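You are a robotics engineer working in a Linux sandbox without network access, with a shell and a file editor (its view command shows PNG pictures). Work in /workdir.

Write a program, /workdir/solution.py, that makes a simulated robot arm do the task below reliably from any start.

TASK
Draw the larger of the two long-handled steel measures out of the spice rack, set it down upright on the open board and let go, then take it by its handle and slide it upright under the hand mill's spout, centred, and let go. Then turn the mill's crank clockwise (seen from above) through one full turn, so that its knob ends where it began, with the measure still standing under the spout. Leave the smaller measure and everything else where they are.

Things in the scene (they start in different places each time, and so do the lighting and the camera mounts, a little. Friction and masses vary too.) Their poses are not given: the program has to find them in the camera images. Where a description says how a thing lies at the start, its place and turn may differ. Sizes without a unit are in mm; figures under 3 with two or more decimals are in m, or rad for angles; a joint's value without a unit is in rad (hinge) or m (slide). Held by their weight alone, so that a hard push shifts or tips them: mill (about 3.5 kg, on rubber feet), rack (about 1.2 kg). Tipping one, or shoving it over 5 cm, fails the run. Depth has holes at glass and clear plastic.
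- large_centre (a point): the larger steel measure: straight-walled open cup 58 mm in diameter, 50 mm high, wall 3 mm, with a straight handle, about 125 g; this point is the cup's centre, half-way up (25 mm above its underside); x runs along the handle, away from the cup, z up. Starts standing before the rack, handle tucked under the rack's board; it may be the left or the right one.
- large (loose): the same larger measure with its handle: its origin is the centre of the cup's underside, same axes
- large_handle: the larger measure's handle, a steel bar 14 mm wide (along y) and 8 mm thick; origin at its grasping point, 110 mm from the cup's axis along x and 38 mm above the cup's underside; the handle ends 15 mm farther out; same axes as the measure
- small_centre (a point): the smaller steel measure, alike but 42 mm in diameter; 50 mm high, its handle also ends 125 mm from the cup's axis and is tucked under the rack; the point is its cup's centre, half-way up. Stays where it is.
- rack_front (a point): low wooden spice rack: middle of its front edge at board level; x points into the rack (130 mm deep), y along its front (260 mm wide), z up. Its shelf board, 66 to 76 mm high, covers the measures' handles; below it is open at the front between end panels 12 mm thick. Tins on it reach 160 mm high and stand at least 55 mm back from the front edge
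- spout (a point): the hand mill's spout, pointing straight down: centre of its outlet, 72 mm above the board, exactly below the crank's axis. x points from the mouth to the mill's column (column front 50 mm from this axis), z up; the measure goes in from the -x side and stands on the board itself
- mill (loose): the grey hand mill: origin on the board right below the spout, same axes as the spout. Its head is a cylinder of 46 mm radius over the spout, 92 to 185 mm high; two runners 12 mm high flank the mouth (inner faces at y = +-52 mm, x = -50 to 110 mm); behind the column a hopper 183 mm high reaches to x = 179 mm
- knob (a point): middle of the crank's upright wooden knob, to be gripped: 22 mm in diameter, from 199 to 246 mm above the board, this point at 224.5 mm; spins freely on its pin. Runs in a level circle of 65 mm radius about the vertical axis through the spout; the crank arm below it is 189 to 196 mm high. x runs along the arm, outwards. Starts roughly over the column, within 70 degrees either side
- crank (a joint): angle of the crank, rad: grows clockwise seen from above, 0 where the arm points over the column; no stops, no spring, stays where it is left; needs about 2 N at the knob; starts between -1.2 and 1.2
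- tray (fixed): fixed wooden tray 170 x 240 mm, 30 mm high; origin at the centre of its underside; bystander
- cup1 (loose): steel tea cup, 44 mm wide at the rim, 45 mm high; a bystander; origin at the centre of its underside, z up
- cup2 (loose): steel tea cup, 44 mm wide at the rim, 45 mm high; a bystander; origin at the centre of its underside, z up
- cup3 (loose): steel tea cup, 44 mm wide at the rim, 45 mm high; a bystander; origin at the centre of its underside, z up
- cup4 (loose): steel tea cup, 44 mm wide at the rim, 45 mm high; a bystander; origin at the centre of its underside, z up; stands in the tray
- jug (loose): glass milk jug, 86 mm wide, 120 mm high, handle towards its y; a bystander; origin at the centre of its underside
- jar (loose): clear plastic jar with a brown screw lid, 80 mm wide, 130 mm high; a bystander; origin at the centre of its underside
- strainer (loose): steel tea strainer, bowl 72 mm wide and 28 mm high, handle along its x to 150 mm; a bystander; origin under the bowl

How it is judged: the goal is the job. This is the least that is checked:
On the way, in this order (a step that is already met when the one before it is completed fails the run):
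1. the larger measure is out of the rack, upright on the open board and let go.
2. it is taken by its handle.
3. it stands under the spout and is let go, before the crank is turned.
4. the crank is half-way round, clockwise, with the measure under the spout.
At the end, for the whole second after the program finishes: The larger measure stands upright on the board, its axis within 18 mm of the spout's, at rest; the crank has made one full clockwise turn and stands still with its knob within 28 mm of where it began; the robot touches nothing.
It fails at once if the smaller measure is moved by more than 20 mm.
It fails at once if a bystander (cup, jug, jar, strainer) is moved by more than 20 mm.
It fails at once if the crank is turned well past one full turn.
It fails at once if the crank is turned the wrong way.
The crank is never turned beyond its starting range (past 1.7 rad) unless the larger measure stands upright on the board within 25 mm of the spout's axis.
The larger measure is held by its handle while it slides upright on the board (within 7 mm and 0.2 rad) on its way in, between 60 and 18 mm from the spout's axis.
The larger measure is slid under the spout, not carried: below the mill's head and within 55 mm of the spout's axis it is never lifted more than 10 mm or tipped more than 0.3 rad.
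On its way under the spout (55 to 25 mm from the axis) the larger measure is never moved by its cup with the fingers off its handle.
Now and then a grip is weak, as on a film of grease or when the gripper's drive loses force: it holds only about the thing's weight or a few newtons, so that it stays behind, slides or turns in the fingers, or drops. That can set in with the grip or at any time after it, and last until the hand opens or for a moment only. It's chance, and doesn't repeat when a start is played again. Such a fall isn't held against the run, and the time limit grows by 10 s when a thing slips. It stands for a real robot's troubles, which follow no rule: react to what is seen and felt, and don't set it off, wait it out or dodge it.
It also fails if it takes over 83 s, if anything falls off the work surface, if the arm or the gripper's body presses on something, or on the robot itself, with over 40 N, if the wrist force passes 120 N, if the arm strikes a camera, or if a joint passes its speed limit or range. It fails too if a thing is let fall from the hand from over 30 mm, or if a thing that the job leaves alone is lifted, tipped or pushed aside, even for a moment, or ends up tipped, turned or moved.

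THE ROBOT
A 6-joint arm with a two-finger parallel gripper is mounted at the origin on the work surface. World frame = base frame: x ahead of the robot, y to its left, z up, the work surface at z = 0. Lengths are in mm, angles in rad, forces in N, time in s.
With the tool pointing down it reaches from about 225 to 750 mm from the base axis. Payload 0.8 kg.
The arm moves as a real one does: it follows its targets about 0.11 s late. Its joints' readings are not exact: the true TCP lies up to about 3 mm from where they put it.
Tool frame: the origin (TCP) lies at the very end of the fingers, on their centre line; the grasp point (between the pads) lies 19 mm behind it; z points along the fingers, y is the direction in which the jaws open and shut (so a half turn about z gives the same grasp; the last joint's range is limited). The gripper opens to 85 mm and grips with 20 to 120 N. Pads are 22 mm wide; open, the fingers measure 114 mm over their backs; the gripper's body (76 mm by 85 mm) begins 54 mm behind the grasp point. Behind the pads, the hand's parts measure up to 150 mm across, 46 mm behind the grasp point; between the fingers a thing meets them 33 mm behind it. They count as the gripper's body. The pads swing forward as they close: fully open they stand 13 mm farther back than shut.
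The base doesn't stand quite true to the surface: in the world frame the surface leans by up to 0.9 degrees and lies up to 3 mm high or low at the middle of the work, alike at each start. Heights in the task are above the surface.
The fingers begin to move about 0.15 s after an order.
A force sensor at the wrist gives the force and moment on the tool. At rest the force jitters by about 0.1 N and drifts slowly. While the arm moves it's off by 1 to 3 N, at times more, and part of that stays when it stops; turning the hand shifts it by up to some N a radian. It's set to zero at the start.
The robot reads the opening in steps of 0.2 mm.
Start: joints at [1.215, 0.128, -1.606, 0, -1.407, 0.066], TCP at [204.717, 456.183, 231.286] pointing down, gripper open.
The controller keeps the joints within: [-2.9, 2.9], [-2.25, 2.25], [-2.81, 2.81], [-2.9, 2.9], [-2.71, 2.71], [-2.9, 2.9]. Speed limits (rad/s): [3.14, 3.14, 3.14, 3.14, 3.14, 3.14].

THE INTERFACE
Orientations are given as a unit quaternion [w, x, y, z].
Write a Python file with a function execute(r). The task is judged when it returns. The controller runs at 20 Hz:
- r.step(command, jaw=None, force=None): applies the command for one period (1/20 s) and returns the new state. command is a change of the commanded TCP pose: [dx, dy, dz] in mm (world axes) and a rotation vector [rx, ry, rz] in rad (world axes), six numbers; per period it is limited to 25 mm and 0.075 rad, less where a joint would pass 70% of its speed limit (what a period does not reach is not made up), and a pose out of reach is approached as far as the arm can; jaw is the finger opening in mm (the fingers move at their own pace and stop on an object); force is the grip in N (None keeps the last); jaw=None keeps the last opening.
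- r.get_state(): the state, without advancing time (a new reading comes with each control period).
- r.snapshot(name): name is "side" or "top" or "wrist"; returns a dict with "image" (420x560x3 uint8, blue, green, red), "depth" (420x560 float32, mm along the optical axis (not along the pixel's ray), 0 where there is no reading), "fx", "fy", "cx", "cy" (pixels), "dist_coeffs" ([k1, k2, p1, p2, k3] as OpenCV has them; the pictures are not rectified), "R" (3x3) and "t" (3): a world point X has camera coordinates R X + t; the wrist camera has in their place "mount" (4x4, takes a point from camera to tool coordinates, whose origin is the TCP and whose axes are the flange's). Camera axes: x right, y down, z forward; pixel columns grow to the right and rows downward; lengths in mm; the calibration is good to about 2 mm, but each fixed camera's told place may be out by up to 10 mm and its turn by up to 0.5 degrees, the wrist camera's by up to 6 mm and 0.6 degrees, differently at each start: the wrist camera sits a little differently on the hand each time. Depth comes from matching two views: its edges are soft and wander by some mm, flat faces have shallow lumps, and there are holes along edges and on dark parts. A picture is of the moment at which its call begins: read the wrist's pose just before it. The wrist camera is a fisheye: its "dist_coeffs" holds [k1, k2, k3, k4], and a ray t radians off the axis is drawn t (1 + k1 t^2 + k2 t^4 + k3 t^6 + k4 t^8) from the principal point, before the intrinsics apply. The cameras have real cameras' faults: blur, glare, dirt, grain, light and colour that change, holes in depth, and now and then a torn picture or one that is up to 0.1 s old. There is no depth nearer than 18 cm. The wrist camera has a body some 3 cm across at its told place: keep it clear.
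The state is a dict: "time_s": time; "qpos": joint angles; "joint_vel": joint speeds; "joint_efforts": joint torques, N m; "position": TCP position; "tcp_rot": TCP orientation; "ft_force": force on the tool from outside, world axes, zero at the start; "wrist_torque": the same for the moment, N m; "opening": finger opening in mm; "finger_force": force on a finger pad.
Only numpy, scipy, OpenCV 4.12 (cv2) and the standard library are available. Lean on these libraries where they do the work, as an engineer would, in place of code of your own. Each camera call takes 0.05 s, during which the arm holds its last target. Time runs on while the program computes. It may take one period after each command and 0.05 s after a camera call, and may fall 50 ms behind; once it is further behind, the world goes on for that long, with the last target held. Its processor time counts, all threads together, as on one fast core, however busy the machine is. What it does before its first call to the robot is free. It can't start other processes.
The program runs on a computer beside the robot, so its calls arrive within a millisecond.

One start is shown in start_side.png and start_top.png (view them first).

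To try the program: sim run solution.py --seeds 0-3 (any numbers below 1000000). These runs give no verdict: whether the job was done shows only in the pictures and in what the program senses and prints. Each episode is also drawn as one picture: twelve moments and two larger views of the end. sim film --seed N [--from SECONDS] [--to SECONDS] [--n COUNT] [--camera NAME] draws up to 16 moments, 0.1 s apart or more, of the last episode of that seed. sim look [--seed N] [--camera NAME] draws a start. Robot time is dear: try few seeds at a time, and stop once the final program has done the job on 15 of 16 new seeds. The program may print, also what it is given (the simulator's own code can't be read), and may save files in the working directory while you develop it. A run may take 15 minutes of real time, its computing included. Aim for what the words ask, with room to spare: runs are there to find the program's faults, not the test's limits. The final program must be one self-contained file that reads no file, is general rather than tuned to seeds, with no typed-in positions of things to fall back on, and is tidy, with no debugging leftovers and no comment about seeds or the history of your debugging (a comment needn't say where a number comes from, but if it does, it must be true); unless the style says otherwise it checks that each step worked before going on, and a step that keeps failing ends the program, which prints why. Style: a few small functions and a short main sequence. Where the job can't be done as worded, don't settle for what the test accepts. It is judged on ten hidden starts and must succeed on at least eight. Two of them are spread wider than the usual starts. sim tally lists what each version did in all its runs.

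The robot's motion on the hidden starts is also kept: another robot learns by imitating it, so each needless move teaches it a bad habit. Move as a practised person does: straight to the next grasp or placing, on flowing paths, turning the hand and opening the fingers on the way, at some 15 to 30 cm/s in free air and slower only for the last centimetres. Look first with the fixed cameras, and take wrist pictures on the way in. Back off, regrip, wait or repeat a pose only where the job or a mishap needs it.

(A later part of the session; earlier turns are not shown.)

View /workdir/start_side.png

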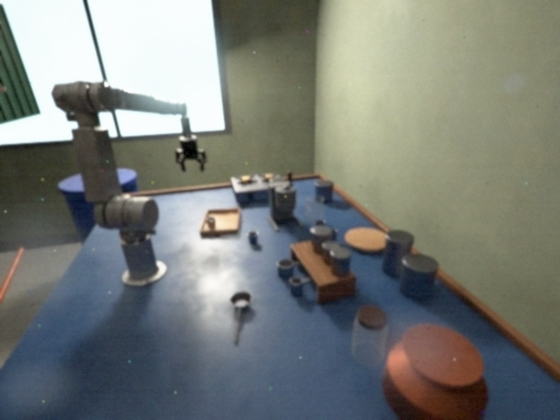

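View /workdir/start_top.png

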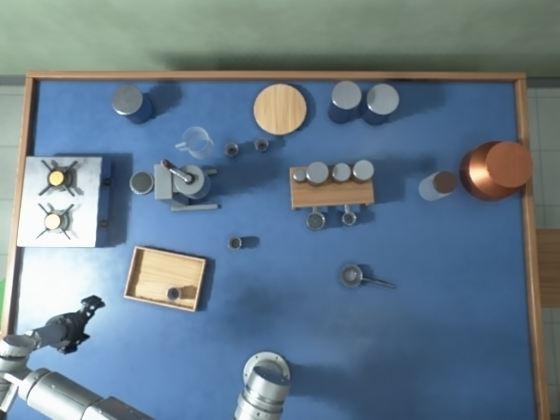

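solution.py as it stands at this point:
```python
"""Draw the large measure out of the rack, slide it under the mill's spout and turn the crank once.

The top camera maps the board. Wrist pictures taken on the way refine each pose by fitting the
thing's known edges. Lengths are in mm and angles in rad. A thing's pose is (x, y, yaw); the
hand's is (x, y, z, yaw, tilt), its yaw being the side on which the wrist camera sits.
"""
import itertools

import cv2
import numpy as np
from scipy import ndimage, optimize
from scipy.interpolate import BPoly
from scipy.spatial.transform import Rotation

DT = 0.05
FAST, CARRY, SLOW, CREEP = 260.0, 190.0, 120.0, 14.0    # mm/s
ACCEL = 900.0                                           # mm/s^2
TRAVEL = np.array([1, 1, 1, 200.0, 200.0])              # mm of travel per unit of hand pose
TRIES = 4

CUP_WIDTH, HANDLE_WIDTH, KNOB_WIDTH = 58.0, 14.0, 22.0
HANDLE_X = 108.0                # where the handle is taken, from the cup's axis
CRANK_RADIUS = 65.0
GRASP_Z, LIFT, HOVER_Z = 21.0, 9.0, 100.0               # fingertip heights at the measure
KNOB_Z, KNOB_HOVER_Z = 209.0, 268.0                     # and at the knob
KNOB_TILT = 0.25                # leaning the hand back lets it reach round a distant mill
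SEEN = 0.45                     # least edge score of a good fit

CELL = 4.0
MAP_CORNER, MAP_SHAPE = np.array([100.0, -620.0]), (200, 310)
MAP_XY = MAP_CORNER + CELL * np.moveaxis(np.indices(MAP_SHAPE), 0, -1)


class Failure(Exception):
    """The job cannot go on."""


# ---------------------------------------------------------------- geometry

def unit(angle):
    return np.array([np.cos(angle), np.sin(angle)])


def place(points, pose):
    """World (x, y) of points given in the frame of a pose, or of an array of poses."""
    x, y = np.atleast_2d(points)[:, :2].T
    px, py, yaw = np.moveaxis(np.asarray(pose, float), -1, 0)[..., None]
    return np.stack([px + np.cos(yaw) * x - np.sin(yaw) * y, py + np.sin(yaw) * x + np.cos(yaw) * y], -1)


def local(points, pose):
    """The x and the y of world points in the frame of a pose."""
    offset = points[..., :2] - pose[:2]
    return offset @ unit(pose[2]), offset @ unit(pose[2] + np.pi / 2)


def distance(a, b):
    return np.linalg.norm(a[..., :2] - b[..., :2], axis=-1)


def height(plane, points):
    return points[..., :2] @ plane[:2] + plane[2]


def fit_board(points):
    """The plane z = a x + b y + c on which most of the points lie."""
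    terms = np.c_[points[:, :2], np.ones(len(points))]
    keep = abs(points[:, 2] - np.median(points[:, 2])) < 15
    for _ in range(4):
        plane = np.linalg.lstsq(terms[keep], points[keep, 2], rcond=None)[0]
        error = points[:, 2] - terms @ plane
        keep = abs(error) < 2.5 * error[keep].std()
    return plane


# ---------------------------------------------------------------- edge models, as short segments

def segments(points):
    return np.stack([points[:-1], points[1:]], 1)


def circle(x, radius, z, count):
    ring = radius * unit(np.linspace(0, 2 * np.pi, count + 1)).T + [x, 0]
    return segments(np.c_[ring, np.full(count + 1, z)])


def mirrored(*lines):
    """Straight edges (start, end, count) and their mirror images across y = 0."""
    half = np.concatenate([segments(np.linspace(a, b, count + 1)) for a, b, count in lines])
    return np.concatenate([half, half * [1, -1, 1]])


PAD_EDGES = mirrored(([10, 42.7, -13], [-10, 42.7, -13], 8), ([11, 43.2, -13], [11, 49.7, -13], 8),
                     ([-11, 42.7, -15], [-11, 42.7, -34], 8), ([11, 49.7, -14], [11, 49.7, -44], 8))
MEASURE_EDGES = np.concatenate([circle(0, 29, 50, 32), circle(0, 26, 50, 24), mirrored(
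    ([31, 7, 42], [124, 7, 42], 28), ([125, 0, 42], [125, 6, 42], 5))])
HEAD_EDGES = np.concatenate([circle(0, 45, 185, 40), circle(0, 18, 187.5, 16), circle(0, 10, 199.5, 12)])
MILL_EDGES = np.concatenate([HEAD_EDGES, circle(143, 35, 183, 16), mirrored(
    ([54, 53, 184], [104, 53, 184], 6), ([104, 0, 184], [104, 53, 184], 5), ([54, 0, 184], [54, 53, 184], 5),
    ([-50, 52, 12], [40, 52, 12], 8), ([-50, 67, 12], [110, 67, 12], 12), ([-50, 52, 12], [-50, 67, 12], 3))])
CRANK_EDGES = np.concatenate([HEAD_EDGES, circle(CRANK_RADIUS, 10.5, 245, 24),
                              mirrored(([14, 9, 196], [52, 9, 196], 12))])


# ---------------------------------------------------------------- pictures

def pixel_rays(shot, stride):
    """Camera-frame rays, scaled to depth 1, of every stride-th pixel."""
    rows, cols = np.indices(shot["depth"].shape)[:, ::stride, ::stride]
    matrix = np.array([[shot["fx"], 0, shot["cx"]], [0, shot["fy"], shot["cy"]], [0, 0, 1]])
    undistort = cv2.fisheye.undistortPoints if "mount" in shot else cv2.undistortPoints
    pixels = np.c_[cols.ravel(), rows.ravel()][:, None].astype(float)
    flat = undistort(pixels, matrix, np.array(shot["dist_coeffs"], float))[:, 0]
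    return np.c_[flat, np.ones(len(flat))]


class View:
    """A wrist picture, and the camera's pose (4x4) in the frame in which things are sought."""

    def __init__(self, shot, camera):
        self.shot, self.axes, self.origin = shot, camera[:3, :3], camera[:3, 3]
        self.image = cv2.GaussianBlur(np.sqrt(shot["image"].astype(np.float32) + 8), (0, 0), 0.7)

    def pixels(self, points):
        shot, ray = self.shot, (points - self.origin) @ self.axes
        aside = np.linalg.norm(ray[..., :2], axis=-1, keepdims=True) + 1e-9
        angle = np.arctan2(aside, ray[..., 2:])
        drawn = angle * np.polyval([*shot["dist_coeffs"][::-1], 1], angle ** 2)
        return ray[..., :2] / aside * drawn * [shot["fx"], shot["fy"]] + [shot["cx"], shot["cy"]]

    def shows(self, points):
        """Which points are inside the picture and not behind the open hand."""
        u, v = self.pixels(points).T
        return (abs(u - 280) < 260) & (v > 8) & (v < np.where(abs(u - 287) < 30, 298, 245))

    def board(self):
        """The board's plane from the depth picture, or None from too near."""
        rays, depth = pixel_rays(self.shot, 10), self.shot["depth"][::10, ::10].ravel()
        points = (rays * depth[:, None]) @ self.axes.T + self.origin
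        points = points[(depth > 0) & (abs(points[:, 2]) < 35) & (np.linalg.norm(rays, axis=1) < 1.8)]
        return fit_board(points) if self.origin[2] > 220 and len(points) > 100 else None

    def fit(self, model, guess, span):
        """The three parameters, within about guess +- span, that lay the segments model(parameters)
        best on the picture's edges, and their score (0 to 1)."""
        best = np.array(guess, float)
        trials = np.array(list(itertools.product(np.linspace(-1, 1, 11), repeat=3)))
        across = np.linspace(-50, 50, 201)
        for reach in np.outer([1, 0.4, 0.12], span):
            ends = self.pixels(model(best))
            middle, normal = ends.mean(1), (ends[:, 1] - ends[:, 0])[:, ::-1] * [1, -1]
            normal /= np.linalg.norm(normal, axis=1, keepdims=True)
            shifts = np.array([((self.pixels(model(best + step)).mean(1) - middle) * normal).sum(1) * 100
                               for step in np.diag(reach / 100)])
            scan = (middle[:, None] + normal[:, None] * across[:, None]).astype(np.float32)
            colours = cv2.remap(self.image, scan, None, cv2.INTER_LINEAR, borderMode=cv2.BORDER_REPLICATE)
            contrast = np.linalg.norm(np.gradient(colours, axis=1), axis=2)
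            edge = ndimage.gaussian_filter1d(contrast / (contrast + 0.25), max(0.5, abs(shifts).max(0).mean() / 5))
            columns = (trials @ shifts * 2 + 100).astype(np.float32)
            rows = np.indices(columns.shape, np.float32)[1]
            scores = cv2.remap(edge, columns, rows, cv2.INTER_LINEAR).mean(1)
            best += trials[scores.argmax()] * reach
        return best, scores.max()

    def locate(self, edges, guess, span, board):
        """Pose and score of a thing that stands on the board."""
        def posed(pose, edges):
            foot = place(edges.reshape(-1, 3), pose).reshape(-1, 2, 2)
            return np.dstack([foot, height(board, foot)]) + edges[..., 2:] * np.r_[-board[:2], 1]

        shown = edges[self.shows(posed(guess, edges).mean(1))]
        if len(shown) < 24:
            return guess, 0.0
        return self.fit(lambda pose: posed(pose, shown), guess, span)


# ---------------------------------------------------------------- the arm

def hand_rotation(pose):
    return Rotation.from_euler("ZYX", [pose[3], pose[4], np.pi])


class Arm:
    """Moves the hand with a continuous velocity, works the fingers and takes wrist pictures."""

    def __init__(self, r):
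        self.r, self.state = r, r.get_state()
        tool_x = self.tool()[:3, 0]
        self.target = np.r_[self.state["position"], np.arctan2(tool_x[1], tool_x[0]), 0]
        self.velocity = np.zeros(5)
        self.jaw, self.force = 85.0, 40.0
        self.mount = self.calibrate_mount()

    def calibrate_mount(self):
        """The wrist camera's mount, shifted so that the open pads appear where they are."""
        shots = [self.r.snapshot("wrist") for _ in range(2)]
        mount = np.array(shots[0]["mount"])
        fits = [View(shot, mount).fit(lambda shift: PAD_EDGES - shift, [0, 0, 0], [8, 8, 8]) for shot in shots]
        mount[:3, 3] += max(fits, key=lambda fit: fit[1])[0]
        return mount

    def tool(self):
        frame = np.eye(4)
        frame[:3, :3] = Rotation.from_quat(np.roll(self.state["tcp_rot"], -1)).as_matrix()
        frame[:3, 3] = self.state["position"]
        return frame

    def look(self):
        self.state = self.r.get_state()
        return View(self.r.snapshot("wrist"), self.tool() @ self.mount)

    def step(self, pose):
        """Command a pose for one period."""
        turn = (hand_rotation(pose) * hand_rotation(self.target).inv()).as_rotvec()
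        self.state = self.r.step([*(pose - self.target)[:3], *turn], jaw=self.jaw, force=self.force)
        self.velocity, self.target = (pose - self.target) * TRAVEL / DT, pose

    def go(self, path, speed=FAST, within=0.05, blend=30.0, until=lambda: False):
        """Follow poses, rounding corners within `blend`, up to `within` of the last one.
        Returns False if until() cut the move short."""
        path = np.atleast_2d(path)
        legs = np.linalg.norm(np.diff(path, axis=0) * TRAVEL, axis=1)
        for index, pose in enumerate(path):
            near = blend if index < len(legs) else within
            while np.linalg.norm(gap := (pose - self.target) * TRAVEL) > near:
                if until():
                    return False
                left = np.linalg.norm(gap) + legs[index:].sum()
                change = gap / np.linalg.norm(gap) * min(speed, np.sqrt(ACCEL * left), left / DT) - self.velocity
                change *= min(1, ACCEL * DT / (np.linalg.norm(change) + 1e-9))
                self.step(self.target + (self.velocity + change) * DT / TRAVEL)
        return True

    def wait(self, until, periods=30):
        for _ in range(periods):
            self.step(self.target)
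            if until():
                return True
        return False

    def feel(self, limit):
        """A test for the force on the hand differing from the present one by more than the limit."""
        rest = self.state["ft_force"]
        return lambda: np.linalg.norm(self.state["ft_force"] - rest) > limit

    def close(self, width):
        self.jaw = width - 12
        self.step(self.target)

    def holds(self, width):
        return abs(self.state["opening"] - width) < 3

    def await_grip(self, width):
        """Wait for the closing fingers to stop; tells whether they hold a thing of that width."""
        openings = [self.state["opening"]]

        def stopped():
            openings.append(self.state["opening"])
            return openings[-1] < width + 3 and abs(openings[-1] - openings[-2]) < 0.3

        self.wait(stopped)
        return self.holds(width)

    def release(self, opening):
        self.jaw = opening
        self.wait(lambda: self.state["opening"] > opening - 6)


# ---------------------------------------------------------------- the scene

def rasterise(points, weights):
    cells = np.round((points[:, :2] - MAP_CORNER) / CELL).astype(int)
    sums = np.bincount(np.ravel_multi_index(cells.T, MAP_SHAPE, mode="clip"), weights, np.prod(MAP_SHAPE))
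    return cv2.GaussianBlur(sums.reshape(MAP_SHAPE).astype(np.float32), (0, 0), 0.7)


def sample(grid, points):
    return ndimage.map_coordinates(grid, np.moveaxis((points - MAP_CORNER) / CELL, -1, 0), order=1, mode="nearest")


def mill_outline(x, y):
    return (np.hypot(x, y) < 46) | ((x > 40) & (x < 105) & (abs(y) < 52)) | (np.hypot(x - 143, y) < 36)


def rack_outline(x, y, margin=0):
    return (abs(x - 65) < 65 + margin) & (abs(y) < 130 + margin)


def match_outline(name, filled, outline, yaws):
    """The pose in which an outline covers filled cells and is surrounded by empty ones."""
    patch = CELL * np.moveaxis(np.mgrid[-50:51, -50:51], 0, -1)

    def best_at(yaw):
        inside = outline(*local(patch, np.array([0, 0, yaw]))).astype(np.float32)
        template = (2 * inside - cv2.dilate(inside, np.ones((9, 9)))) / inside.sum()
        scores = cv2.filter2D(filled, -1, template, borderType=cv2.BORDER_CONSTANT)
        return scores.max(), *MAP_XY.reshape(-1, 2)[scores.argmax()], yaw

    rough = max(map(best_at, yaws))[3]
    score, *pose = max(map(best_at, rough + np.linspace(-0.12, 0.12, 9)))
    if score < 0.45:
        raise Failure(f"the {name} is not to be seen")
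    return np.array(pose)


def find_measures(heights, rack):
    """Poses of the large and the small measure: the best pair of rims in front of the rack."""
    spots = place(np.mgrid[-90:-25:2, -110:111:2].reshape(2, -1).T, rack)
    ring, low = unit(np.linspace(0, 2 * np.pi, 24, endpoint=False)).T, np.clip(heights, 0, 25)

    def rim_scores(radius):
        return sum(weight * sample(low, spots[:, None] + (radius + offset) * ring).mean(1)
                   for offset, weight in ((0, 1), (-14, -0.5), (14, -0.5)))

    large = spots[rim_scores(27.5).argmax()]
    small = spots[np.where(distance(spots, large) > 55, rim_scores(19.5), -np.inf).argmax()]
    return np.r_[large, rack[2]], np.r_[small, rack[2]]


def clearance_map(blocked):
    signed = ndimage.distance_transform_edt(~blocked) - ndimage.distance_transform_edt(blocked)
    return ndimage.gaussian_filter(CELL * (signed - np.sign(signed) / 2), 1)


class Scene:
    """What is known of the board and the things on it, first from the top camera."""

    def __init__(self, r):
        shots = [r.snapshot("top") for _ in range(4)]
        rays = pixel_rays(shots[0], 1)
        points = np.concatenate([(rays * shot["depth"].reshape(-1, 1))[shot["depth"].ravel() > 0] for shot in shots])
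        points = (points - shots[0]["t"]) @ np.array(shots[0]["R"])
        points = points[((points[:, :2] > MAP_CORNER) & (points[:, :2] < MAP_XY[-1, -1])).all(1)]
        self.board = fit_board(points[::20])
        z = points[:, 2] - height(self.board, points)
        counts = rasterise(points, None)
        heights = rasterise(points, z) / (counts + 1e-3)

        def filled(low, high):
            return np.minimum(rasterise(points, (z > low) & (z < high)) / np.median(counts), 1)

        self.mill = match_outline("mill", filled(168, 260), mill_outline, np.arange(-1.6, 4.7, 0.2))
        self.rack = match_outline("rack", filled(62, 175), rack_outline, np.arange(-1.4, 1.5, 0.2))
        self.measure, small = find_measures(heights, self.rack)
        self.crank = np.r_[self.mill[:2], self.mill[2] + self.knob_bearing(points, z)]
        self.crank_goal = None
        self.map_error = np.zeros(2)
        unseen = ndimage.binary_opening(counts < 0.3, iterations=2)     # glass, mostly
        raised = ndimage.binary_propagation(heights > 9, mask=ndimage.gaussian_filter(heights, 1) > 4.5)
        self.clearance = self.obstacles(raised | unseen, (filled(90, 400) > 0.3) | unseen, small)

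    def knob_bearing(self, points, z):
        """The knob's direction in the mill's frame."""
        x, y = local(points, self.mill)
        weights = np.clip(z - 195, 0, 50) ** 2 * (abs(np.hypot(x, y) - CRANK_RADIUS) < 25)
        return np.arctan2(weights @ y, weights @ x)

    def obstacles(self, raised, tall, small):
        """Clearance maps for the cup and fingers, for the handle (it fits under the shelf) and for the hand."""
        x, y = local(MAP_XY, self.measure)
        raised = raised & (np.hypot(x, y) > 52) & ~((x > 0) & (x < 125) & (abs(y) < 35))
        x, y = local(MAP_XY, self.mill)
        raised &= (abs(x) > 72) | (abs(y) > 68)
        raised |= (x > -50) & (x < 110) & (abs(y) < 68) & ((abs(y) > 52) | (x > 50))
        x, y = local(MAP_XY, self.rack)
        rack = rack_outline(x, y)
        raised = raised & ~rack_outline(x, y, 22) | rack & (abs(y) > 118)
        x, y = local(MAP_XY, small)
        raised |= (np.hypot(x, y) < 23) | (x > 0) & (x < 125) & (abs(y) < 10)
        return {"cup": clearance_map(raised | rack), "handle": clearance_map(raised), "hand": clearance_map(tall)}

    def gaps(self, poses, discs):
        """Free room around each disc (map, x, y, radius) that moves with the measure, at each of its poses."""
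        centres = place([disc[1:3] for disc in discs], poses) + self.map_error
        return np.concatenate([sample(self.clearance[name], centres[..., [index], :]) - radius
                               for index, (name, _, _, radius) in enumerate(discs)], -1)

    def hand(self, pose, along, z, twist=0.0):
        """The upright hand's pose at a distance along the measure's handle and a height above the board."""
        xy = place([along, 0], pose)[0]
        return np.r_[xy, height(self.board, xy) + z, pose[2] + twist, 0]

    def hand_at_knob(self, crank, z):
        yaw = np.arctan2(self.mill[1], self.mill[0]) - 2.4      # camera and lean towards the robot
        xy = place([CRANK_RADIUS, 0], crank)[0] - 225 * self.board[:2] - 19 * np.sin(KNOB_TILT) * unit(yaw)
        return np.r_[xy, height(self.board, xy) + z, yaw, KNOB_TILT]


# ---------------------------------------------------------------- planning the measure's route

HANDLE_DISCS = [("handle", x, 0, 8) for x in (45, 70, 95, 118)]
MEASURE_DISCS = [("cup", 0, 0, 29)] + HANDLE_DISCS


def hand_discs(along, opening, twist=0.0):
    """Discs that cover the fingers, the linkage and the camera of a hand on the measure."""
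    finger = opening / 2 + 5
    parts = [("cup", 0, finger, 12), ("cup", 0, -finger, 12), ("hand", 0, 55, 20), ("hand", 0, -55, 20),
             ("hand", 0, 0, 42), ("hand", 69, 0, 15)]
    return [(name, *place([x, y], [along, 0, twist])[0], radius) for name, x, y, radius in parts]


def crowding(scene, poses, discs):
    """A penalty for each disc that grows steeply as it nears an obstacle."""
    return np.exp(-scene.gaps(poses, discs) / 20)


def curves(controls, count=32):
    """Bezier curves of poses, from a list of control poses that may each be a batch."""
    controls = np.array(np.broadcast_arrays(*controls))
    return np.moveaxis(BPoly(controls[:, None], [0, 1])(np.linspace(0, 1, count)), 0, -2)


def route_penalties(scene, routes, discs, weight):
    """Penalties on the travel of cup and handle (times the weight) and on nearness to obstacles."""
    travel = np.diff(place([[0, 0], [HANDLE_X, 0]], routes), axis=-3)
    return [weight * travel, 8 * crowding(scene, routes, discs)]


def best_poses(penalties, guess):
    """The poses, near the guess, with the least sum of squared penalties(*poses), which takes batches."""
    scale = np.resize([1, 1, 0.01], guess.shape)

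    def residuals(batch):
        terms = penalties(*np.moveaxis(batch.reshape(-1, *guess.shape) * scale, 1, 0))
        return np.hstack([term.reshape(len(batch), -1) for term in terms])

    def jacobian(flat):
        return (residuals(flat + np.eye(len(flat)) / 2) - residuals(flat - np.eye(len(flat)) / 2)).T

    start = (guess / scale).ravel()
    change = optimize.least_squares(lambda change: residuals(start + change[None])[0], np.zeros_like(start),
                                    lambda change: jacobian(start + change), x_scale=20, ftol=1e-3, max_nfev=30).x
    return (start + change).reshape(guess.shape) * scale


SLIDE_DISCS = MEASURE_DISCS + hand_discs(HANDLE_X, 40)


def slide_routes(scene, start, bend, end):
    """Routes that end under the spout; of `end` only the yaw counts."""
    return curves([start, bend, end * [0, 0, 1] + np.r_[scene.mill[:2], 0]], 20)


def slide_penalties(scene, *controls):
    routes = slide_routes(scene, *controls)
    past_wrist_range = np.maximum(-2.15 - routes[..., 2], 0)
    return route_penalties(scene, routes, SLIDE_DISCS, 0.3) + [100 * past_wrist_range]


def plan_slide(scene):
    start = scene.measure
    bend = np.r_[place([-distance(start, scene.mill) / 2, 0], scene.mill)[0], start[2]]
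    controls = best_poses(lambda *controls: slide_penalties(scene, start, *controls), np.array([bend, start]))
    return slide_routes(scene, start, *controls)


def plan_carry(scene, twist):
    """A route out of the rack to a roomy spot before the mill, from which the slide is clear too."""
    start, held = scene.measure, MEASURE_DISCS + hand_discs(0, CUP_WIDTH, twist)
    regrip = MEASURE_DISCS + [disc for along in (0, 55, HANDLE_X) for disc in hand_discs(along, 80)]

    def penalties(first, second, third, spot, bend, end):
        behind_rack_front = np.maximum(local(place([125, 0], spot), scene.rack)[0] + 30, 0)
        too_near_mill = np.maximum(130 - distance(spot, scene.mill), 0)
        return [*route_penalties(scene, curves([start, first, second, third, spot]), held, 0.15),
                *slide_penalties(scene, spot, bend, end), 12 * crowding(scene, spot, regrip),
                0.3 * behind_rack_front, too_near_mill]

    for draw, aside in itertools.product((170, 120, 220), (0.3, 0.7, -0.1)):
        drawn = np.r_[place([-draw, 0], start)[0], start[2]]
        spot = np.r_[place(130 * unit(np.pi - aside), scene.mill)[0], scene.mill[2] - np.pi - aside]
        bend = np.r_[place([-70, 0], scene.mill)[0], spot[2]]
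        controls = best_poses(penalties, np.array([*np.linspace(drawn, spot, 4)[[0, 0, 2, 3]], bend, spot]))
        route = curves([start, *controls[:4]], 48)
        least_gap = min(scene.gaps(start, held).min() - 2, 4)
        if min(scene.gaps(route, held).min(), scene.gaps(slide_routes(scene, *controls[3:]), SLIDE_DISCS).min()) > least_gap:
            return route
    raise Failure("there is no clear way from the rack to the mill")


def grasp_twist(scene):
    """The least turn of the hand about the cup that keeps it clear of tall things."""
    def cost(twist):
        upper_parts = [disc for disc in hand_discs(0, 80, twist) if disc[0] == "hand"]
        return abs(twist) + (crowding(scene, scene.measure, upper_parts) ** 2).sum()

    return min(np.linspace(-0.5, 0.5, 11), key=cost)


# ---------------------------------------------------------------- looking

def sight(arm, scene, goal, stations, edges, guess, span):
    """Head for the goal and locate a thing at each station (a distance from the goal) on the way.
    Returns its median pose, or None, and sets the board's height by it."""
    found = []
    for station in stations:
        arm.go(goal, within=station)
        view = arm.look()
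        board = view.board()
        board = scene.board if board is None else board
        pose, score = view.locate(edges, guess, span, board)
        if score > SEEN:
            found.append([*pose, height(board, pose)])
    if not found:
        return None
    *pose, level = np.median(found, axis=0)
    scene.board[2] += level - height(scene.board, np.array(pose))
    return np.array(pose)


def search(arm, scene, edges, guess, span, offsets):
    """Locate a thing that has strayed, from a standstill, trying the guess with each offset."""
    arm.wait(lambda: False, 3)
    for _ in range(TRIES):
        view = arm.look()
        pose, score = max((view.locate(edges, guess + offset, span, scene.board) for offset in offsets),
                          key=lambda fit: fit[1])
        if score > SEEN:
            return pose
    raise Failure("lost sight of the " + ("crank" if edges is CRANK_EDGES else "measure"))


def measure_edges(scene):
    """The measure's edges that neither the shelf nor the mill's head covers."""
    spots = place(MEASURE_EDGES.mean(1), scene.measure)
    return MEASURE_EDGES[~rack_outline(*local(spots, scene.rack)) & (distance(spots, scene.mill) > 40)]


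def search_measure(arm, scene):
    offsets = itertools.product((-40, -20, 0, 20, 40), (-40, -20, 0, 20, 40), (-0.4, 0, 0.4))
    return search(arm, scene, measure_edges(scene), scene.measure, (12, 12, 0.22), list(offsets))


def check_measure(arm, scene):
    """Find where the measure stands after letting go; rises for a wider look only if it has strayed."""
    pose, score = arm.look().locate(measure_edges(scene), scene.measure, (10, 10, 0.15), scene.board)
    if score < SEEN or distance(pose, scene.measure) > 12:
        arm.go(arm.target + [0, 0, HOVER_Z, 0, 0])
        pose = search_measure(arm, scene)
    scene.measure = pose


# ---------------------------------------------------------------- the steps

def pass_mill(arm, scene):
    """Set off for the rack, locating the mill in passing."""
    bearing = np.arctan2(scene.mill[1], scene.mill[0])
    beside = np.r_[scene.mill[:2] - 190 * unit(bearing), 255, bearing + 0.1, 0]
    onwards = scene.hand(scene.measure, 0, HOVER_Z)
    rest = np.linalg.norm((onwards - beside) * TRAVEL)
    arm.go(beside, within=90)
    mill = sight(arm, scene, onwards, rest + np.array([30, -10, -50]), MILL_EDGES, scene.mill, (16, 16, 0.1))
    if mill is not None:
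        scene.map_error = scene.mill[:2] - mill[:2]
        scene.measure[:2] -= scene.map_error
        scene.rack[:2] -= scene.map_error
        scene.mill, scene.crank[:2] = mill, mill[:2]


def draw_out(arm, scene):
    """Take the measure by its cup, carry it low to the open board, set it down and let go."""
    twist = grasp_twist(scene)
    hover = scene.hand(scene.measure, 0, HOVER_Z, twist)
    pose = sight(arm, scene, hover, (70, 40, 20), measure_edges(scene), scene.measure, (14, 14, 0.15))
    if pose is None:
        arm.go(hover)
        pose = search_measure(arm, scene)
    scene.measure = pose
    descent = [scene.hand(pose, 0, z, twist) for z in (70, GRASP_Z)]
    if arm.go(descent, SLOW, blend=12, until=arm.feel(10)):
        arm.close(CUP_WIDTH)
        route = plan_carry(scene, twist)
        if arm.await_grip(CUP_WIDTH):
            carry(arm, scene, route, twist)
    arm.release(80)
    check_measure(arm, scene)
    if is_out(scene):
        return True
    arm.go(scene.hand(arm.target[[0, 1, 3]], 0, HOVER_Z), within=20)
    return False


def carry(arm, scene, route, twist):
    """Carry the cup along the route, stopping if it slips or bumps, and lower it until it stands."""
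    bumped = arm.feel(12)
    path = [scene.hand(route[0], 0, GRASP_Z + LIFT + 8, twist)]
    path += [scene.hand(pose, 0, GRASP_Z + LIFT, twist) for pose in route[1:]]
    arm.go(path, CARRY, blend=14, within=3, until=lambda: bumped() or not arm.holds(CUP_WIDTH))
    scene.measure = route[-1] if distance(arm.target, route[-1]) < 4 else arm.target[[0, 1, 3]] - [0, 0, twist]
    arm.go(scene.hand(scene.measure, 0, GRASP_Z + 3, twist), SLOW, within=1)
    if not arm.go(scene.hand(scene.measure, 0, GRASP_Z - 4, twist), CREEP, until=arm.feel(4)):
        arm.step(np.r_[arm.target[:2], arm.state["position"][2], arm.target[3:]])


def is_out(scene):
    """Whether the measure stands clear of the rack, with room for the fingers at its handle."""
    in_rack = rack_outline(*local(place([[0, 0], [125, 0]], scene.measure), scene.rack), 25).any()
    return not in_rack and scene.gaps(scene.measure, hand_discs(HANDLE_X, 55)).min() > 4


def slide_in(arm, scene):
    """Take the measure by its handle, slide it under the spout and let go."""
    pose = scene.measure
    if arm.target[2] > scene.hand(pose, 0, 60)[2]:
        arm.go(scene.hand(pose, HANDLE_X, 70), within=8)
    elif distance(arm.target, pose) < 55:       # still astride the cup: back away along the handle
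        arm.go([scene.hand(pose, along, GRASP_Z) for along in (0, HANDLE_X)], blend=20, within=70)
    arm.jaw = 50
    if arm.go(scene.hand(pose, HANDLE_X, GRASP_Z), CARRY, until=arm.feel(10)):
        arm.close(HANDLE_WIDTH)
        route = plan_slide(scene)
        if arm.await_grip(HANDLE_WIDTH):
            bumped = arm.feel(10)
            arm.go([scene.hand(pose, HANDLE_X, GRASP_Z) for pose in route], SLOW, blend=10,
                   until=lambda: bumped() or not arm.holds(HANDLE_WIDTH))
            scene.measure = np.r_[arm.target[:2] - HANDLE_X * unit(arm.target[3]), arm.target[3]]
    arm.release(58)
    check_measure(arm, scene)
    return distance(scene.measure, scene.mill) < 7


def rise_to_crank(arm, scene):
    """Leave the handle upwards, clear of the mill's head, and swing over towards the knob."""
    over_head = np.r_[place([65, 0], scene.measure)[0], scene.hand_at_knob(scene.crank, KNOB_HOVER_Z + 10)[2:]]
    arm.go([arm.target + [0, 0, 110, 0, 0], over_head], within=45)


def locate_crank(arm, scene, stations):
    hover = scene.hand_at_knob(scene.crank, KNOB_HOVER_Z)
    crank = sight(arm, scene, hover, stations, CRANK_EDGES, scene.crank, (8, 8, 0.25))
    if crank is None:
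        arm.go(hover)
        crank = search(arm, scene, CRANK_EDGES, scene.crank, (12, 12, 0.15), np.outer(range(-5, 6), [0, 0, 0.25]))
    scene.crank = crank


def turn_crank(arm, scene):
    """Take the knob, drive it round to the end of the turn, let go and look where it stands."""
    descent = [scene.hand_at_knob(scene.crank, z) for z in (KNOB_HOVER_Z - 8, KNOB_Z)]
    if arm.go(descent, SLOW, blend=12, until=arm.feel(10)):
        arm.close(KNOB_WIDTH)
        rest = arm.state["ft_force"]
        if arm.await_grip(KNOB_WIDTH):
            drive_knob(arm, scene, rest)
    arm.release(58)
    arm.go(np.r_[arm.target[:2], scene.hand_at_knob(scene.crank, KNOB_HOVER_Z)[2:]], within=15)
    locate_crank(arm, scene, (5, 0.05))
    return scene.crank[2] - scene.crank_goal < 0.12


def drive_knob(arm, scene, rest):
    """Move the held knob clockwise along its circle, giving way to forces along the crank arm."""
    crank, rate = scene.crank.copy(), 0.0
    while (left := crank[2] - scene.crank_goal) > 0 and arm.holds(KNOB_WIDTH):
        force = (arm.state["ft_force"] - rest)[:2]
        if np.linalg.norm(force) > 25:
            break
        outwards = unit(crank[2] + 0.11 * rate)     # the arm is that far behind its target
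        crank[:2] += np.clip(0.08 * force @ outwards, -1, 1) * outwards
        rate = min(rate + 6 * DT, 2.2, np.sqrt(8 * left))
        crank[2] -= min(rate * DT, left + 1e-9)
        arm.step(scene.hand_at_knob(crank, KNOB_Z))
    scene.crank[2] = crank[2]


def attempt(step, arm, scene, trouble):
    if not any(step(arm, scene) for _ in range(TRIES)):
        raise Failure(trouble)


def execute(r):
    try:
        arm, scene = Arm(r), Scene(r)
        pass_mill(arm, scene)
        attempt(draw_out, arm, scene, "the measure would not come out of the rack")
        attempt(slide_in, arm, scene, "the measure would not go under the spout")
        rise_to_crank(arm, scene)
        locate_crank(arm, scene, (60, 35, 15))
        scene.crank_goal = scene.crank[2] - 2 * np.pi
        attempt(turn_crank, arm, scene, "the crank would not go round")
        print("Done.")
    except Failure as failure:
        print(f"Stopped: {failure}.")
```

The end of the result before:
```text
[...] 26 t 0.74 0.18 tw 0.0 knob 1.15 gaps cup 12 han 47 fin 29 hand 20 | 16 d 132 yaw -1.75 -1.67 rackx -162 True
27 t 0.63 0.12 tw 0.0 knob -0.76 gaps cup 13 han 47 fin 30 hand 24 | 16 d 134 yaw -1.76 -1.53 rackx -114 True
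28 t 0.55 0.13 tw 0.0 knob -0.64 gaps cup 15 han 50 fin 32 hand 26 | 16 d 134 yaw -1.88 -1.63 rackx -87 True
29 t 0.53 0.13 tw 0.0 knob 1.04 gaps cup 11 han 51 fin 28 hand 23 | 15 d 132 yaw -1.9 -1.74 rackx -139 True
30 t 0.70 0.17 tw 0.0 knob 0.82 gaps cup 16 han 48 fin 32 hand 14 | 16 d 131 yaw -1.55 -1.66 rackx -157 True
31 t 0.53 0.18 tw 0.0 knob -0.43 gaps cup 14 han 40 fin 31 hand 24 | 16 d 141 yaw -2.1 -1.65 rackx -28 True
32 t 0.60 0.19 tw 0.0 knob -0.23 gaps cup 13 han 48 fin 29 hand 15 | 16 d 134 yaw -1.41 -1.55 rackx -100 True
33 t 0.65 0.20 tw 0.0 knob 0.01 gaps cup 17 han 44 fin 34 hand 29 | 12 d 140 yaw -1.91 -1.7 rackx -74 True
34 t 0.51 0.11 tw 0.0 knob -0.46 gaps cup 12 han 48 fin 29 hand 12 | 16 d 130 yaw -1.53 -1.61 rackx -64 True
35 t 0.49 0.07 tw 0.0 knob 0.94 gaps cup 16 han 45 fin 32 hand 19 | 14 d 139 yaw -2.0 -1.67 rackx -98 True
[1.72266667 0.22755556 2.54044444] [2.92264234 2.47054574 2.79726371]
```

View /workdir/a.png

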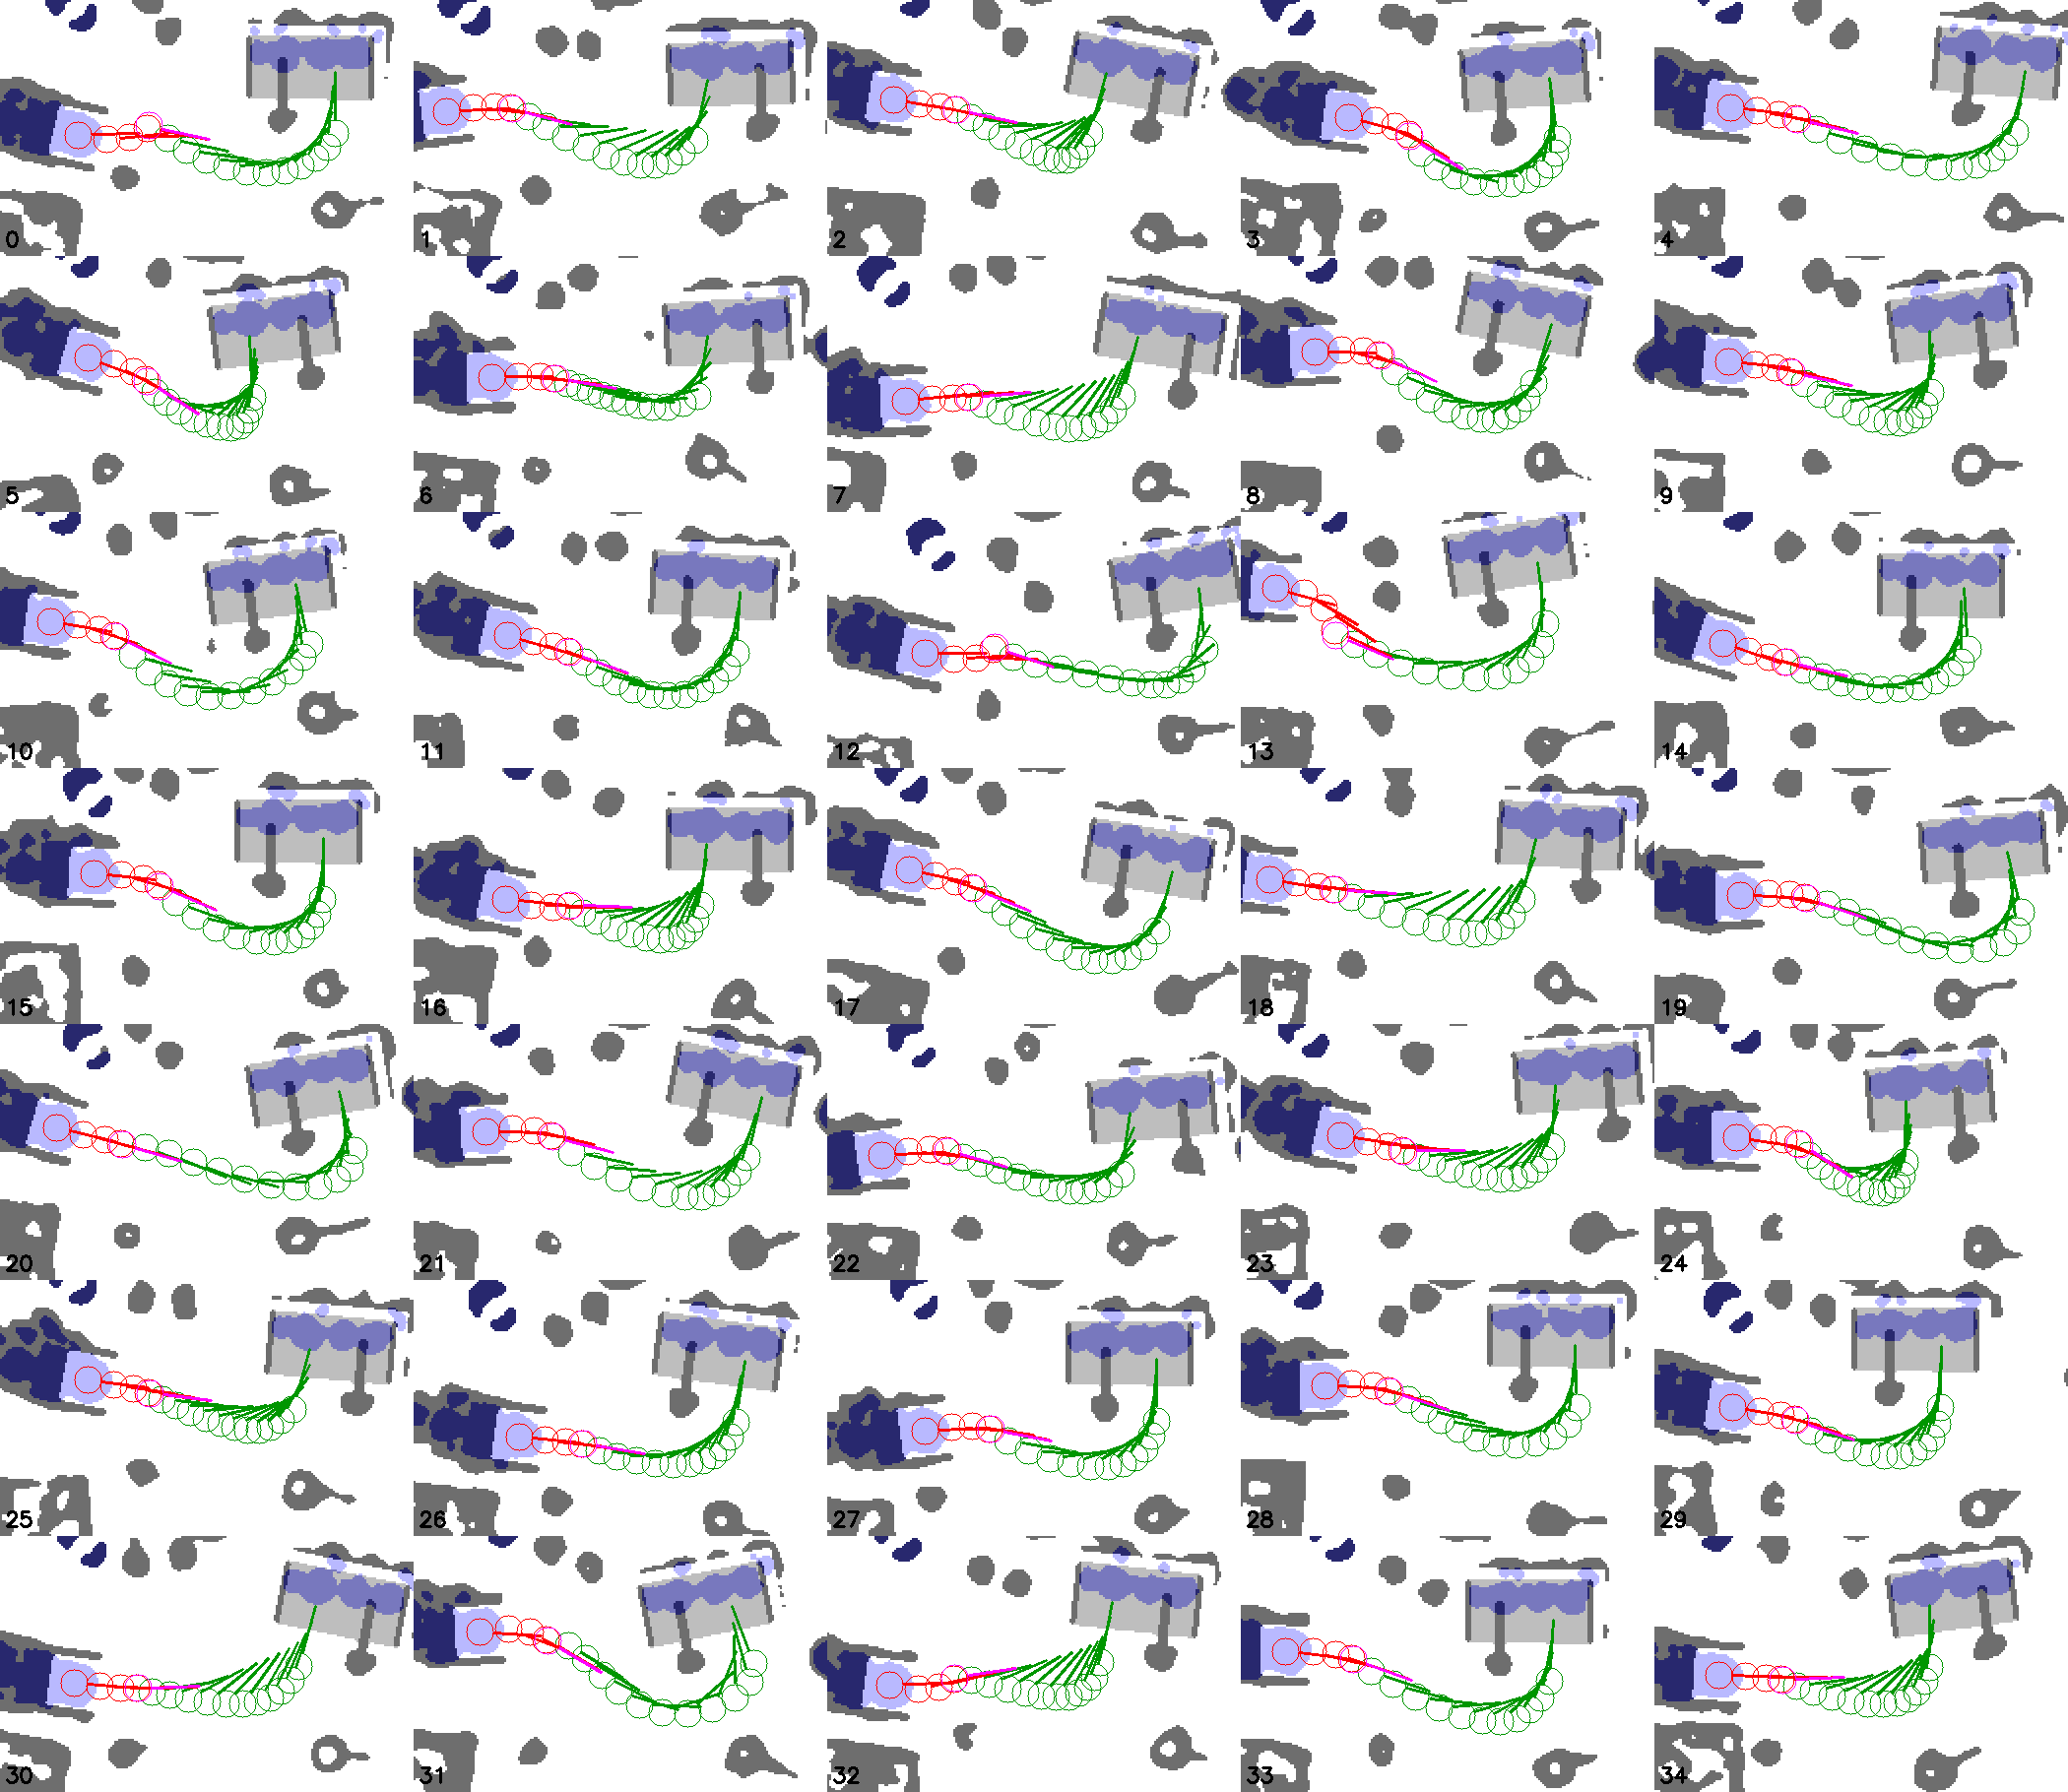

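```bash
cd /workdir; python3 - <<'E'
s=open('solution.py').read()
s=s.replace('''    return [weight * travel, 8 * crowding(scene, routes, discs)]''','''    stretch = np.sqrt(np.linalg.norm(travel, axis=-1).mean(-1, keepdims=True) + 3)
    return [weight * travel, 3.5 * stretch * crowding(scene, routes[..., 1:, :], discs)]''')
s=s.replace('''        raised |= (x > -50) & (x < 110) & (abs(y) < 68) & ((abs(y) > 52) | (x > 50))
        x, y = local(MAP_XY, self.rack)
        rack = rack_outline(x, y)
        raised = raised & ~rack_outline(x, y, 22) | rack & (abs(y) > 118)
''','''        mill = (x > -50) & (x < 110) & (abs(y) < 68) & ((abs(y) > 52) | (x > 50))
        x, y = local(MAP_XY, self.rack)
        rack = rack_outline(x, y)
        raised = without_specks(raised & ~rack_outline(x, y, 22)) | mill | rack & (abs(y) > 118)
''')
s=s.replace('''def clearance_map''','''def without_specks(mask):
    labels = ndimage.label(mask)[0]
    return mask & (np.bincount(labels.ravel())[labels] > 25)


def clearance_map''')
open('solution.py','w').write(s)
E
OMP_NUM_THREADS=1 OPENBLAS_NUM_THREADS=1 python3 off.py | cut -d' ' -f1,4,10-19,21,23-28 | paste - -
cat > patch.py <<'E'

import pickle as _pk, os as _os
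_L={'steps':[],'views':[],'ev':[]};_A=[]
_ev=lambda *a:(print('%.2f'%_A[0].state['time_s'],*a),_L['ev'].append((_A[0].state['time_s'],a[0])))
_f=lambda p:' '.join('%.1f'%x for x in p[:2])+' %.3f'%p[2]
_st=Arm.step
def _step(s,p):
    _st(s,p);_L['steps'].append((p,s.jaw,s.state))
Arm.step=_step
_in=Arm.__init__
def _init(s,r):_A.append(s);_in(s,r)
Arm.__init__=_init
_lo=View.locate
def _loc(s,e,g,sp,b):
    p,q=_lo(s,e,g,sp,b);name={len(MILL_EDGES):'mill',len(CRANK_EDGES):'crank'}.get(len(e),'meas')
    if _L['views'] and _L['views'][-1][0] is s.shot:
        if q<=_L['views'][-1][6]: return p,q
        _L['views'].pop()
    else: _ev(' ',name,_f(p),'q %.2f'%q,'from',_f(g),'z %.1f'%height(b,p))
    _L['views'].append((s.shot,s.axes,s.origin,e,p,b.copy(),q,g,_A[0].state['time_s']));return p,q
View.locate=_loc
def _wrap(n):
    f=globals()[n]
    def g(a,sc,*k):
        t=len(_L['steps']);o=f(a,sc,*k);F=np.array([s[2]['ft_force'] for s in _L['steps'][t:]])
        _ev(n,o if o is None or np.ndim(o)==0 else _f(o),'meas',_f(sc.measure),'off %.1f'%distance(sc.measure,sc.mill),'axis-off %.1f'%distance(sc.measure,sc.crank),'dF',np.ptp(F,axis=0).round(1),'open %.1f'%a.state['opening'],'left %.3f'%(sc.crank[2]-sc.crank_goal) if sc.crank_goal else '');return o
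    globals()[n]=g
for _n in('draw_out','carry','slide_in','turn_crank','drive_knob','search'):_wrap(_n)
_ex=execute
def execute(r):
    try:_ex(r)
    finally:
        n='%d'%_os.getpid()+'_%d'%len(_os.listdir('log'));print('log',n);_pk.dump(_L,open('log/%s.pkl'%n,'wb'))
E
mkdir -p log; cat solution.py patch.py > dev.py; sim run dev.py --seeds 0-1
```

```text
0 0.15 cup 15 han 50 fin 26 hand 25 | 16 150 -1.68 -1.55 rackx -69 True	1 0.29 cup 17 han 50 fin 32 hand 15 | 16 140 -1.88 -1.53 rackx -29 True
2 0.14 cup 10 han 52 fin 25 hand 7 | 16 133 -1.89 -1.76 rackx -88 True	3 0.24 cup 14 han 48 fin 29 hand 22 | 15 135 -2.15 -1.81 rackx -117 True
4 0.23 cup 10 han 46 fin 27 hand 18 | 15 142 -1.9 -1.69 rackx -112 True	5 0.25 cup 10 han 51 fin 27 hand 14 | 15 131 -2.15 -1.93 rackx -84 True
6 0.30 cup 20 han 45 fin 28 hand 21 | 12 134 -1.78 -1.57 rackx -41 True	7 0.28 cup 18 han 57 fin 32 hand 19 | 14 133 -1.57 -1.47 rackx -104 True
8 0.14 cup 8 han 54 fin 23 hand 20 | 16 141 -2.12 -1.6 rackx -111 True	9 0.30 cup 14 han 56 fin 30 hand 14 | 15 133 -1.88 -1.68 rackx -39 True
10 0.19 cup 14 han 35 fin 16 hand 25 | 15 144 -2.02 -1.71 rackx -63 True	11 0.30 cup 14 han 43 fin 20 hand 21 | 16 138 -2.02 -1.87 rackx -132 True
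12 0.20 cup 13 han 33 fin 10 hand 5 | 16 146 -1.87 -1.59 rackx -67 True	13 0.17 cup 16 han 56 fin 27 hand 25 | 16 153 -1.99 -1.84 rackx -99 True
14 0.19 cup 11 han 44 fin 24 hand 26 | 11 140 -1.88 -1.91 rackx -126 True	15 0.18 cup 17 han 54 fin 33 hand 27 | 12 141 -2.06 -1.66 rackx -101 True
16 0.25 cup 15 han 56 fin 26 hand 12 | 15 136 -1.72 -1.68 rackx -88 True	17 0.12 cup 12 han 52 fin 27 hand 20 | 14 141 -2.1 -1.78 rackx -94 True
18 0.27 cup 5 han 50 fin 24 hand 7 | 14 137 -1.73 -1.75 rackx -81 True	19 0.21 cup 7 han 37 fin 18 hand 21 | 16 141 -1.88 -1.59 rackx -57 True
20 0.20 cup 14 han 34 fin 20 hand 22 | 14 146 -2.06 -1.86 rackx -64 True	21 0.13 cup 14 han 43 fin 31 hand 21 | 16 141 -1.92 -1.61 rackx -132 True
22 0.29 cup 16 han 51 fin 33 hand 17 | 16 140 -1.87 -1.52 rackx -30 True	23 0.24 cup 16 han 56 fin 32 hand 17 | 15 134 -1.71 -1.74 rackx -80 True
24 0.25 cup 12 han 52 fin 29 hand 17 | 16 132 -2.12 -1.72 rackx -84 True	25 0.29 cup 9 han 55 fin 27 hand 10 | 15 133 -1.85 -1.73 rackx -82 True
26 0.17 cup 12 han 47 fin 29 hand 20 | 15 134 -1.86 -1.68 rackx -174 True	27 0.17 cup 13 han 48 fin 30 hand 24 | 16 139 -1.91 -1.54 rackx -130 True
28 0.16 cup 15 han 51 fin 32 hand 26 | 16 141 -1.98 -1.64 rackx -102 True	29 0.13 cup 11 han 54 fin 28 hand 23 | 15 134 -1.96 -1.73 rackx -143 True
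30 0.17 cup 16 han 55 fin 32 hand 14 | 16 131 -1.58 -1.67 rackx -160 True	31 0.21 cup 14 han 49 fin 31 hand 24 | 16 141 -2.09 -1.63 rackx -28 True
32 0.19 cup 13 han 56 fin 29 hand 15 | 16 139 -1.55 -1.57 rackx -112 True	33 0.11 cup 17 han 52 fin 34 hand 29 | 12 146 -2.04 -1.73 rackx -81 True
34 0.27 cup 12 han 55 fin 29 hand 12 | 16 132 -1.63 -1.61 rackx -75 True	35 0.13 cup 16 han 45 fin 32 hand 19 | 13 145 -2.08 -1.64 rackx -105 True
[1.72266667 [2.92264234	
seed 0: ran (22.52 s, 0.62 s of it while the program computed)
  peaks (forces smoothed over 0.04 s; joint_speed as a share of its limit): {'wrist_N': 9.87, 'joint_speed': 0.31}
  printed:
    2.22   mill 514.0 244.9 1.367 q 0.58 from 524.0 240.0 1.340 z 1.0
    2.42   mill 514.4 244.5 1.368 q 0.60 from 524.0 240.0 1.340 z 1.4
    2.62   mill 515.3 244.5 1.368 q 0.64 from 524.0 240.0 1.340 z 1.5
    4.22   meas 543.5 -283.8 0.144 q 0.65 from 540.1 -284.9 0.030 z -3.2
    4.42   meas 544.2 -283.8 0.114 q 0.71 from 540.1 -284.9 0.030 z -2.9
    4.57   meas 544.6 -283.8 0.114 q 0.74 from 540.1 -284.9 0.030 z -2.8
    10.12 carry None meas 531.5 94.4 -1.841 off 151.0 axis-off 151.0 dF [ 6.2  7.1 12.5] open 57.8 
    10.43   meas 532.6 95.0 -1.880 q 0.64 from 531.5 94.4 -1.841 z 0.9
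    10.43 draw_out True meas 532.6 95.0 -1.880 off 150.6 axis-off 150.6 dF [ 8.5 10.5 18.3] open 77.3 
    13.88   meas 510.8 242.2 -1.514 q 0.64 from 514.4 244.5 -1.549 z 2.6
    13.88 slide_in True meas 510.8 242.2 -1.514 off 4.2 axis-off 4.2 dF [3.1 1.9 1.8] open 56.6 
    15.43   crank 518.6 243.5 0.617 q 0.56 from 514.4 244.5 0.657 z 1.3
    15.62   crank 519.2 244.5 0.607 q 0.57 from 514.4 244.5 0.657 z 1.2
    15.78   crank 519.0 244.9 0.601 q 0.58 from 514.4 244.5 0.657 z 1.2
    20.18 drive_knob None meas 510.8 242.2 -1.514 off 4.2 axis-off 8.5 dF [12.6 13.6  8. ] open 20.8 left -0.000
    21.02   crank 519.0 244.5 -5.696 q 0.61 from 519.0 244.5 -5.676 z 1.1
    21.18   crank 518.4 243.8 -5.696 q 0.63 from 519.0 244.5 -5.676 z 1.1
    21.18 turn_crank True meas 510.8 242.2 -1.514 off 4.2 axis-off 8.1 dF [12.6 13.6  8. ] open 58.0 left -0.020
    Done.
    log 16473_1
seed 1: ran (21.66 s, 0.61 s of it while the program computed)
  peaks (forces smoothed over 0.04 s; joint_speed as a share of its limit): {'wrist_N': 6.98, 'joint_speed': 0.29}
  printed:
    1.97   mill 587.6 321.5 1.710 q 0.45 from 572.0 332.0 1.690 z 6.8
    2.17   mill 588.0 321.0 1.688 q 0.48 from 572.0 332.0 1.690 z 6.6
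    2.37   mill 587.6 319.8 1.681 q 0.50 from 572.0 332.0 1.690 z 7.0
    3.92   meas 546.3 -207.8 -0.018 q 0.57 from 553.6 -205.0 -0.000 z 4.0
    4.12   meas 546.0 -207.1 -0.018 q 0.59 from 553.6 -205.0 -0.000 z 4.0
    4.27   meas 546.3 -207.8 -0.018 q 0.60 from 553.6 -205.0 -0.000 z 4.1
    9.56 carry None meas 599.2 184.0 -1.804 off 137.5 axis-off 137.5 dF [3.2 5.3 4.7] open 57.5 
    9.86   meas 597.2 186.8 -1.804 q 0.58 from 599.2 184.0 -1.804 z 9.2
    9.86 draw_out True meas 597.2 186.8 -1.804 off 134.5 axis-off 134.5 dF [ 4.6  5.8 10. ] open 77.1 
    12.96   meas 586.4 318.6 -1.536 q 0.55 from 587.6 321.0 -1.517 z 11.4
    12.96 slide_in True meas 586.4 318.6 -1.536 off 2.7 axis-off 2.7 dF [1.9 2.7 2.4] open 55.8 
    14.56   crank 578.3 318.1 2.160 q 0.53 from 587.6 321.0 2.108 z 5.4
    14.71   crank 577.7 318.4 2.168 q 0.58 from 587.6 321.0 2.108 z 5.8
    14.86   crank 577.7 318.1 2.172 q 0.57 from 587.6 321.0 2.108 z 5.6
    19.31 drive_knob None meas 586.4 318.6 -1.536 off 2.7 axis-off 8.7 dF [7.2 7.5 3.7] open 20.7 left -0.000
    20.16   crank 577.1 318.1 -4.065 q 0.55 from 577.7 318.1 -4.115 z 6.1
    20.31   crank 577.1 318.5 -4.065 q 0.58 from 577.7 318.1 -4.115 z 5.8
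    20.31 turn_crank True meas 586.4 318.6 -1.536 off 2.7 axis-off 9.4 dF [7.2 7.5 7.7] open 58.0 left 0.050
    Done.
    log 16472_0
seed 0 drawn, picture: /workdir/pics/film_41_0.png
seed 1 drawn, picture: /workdir/pics/film_41_1.png
2 run
```

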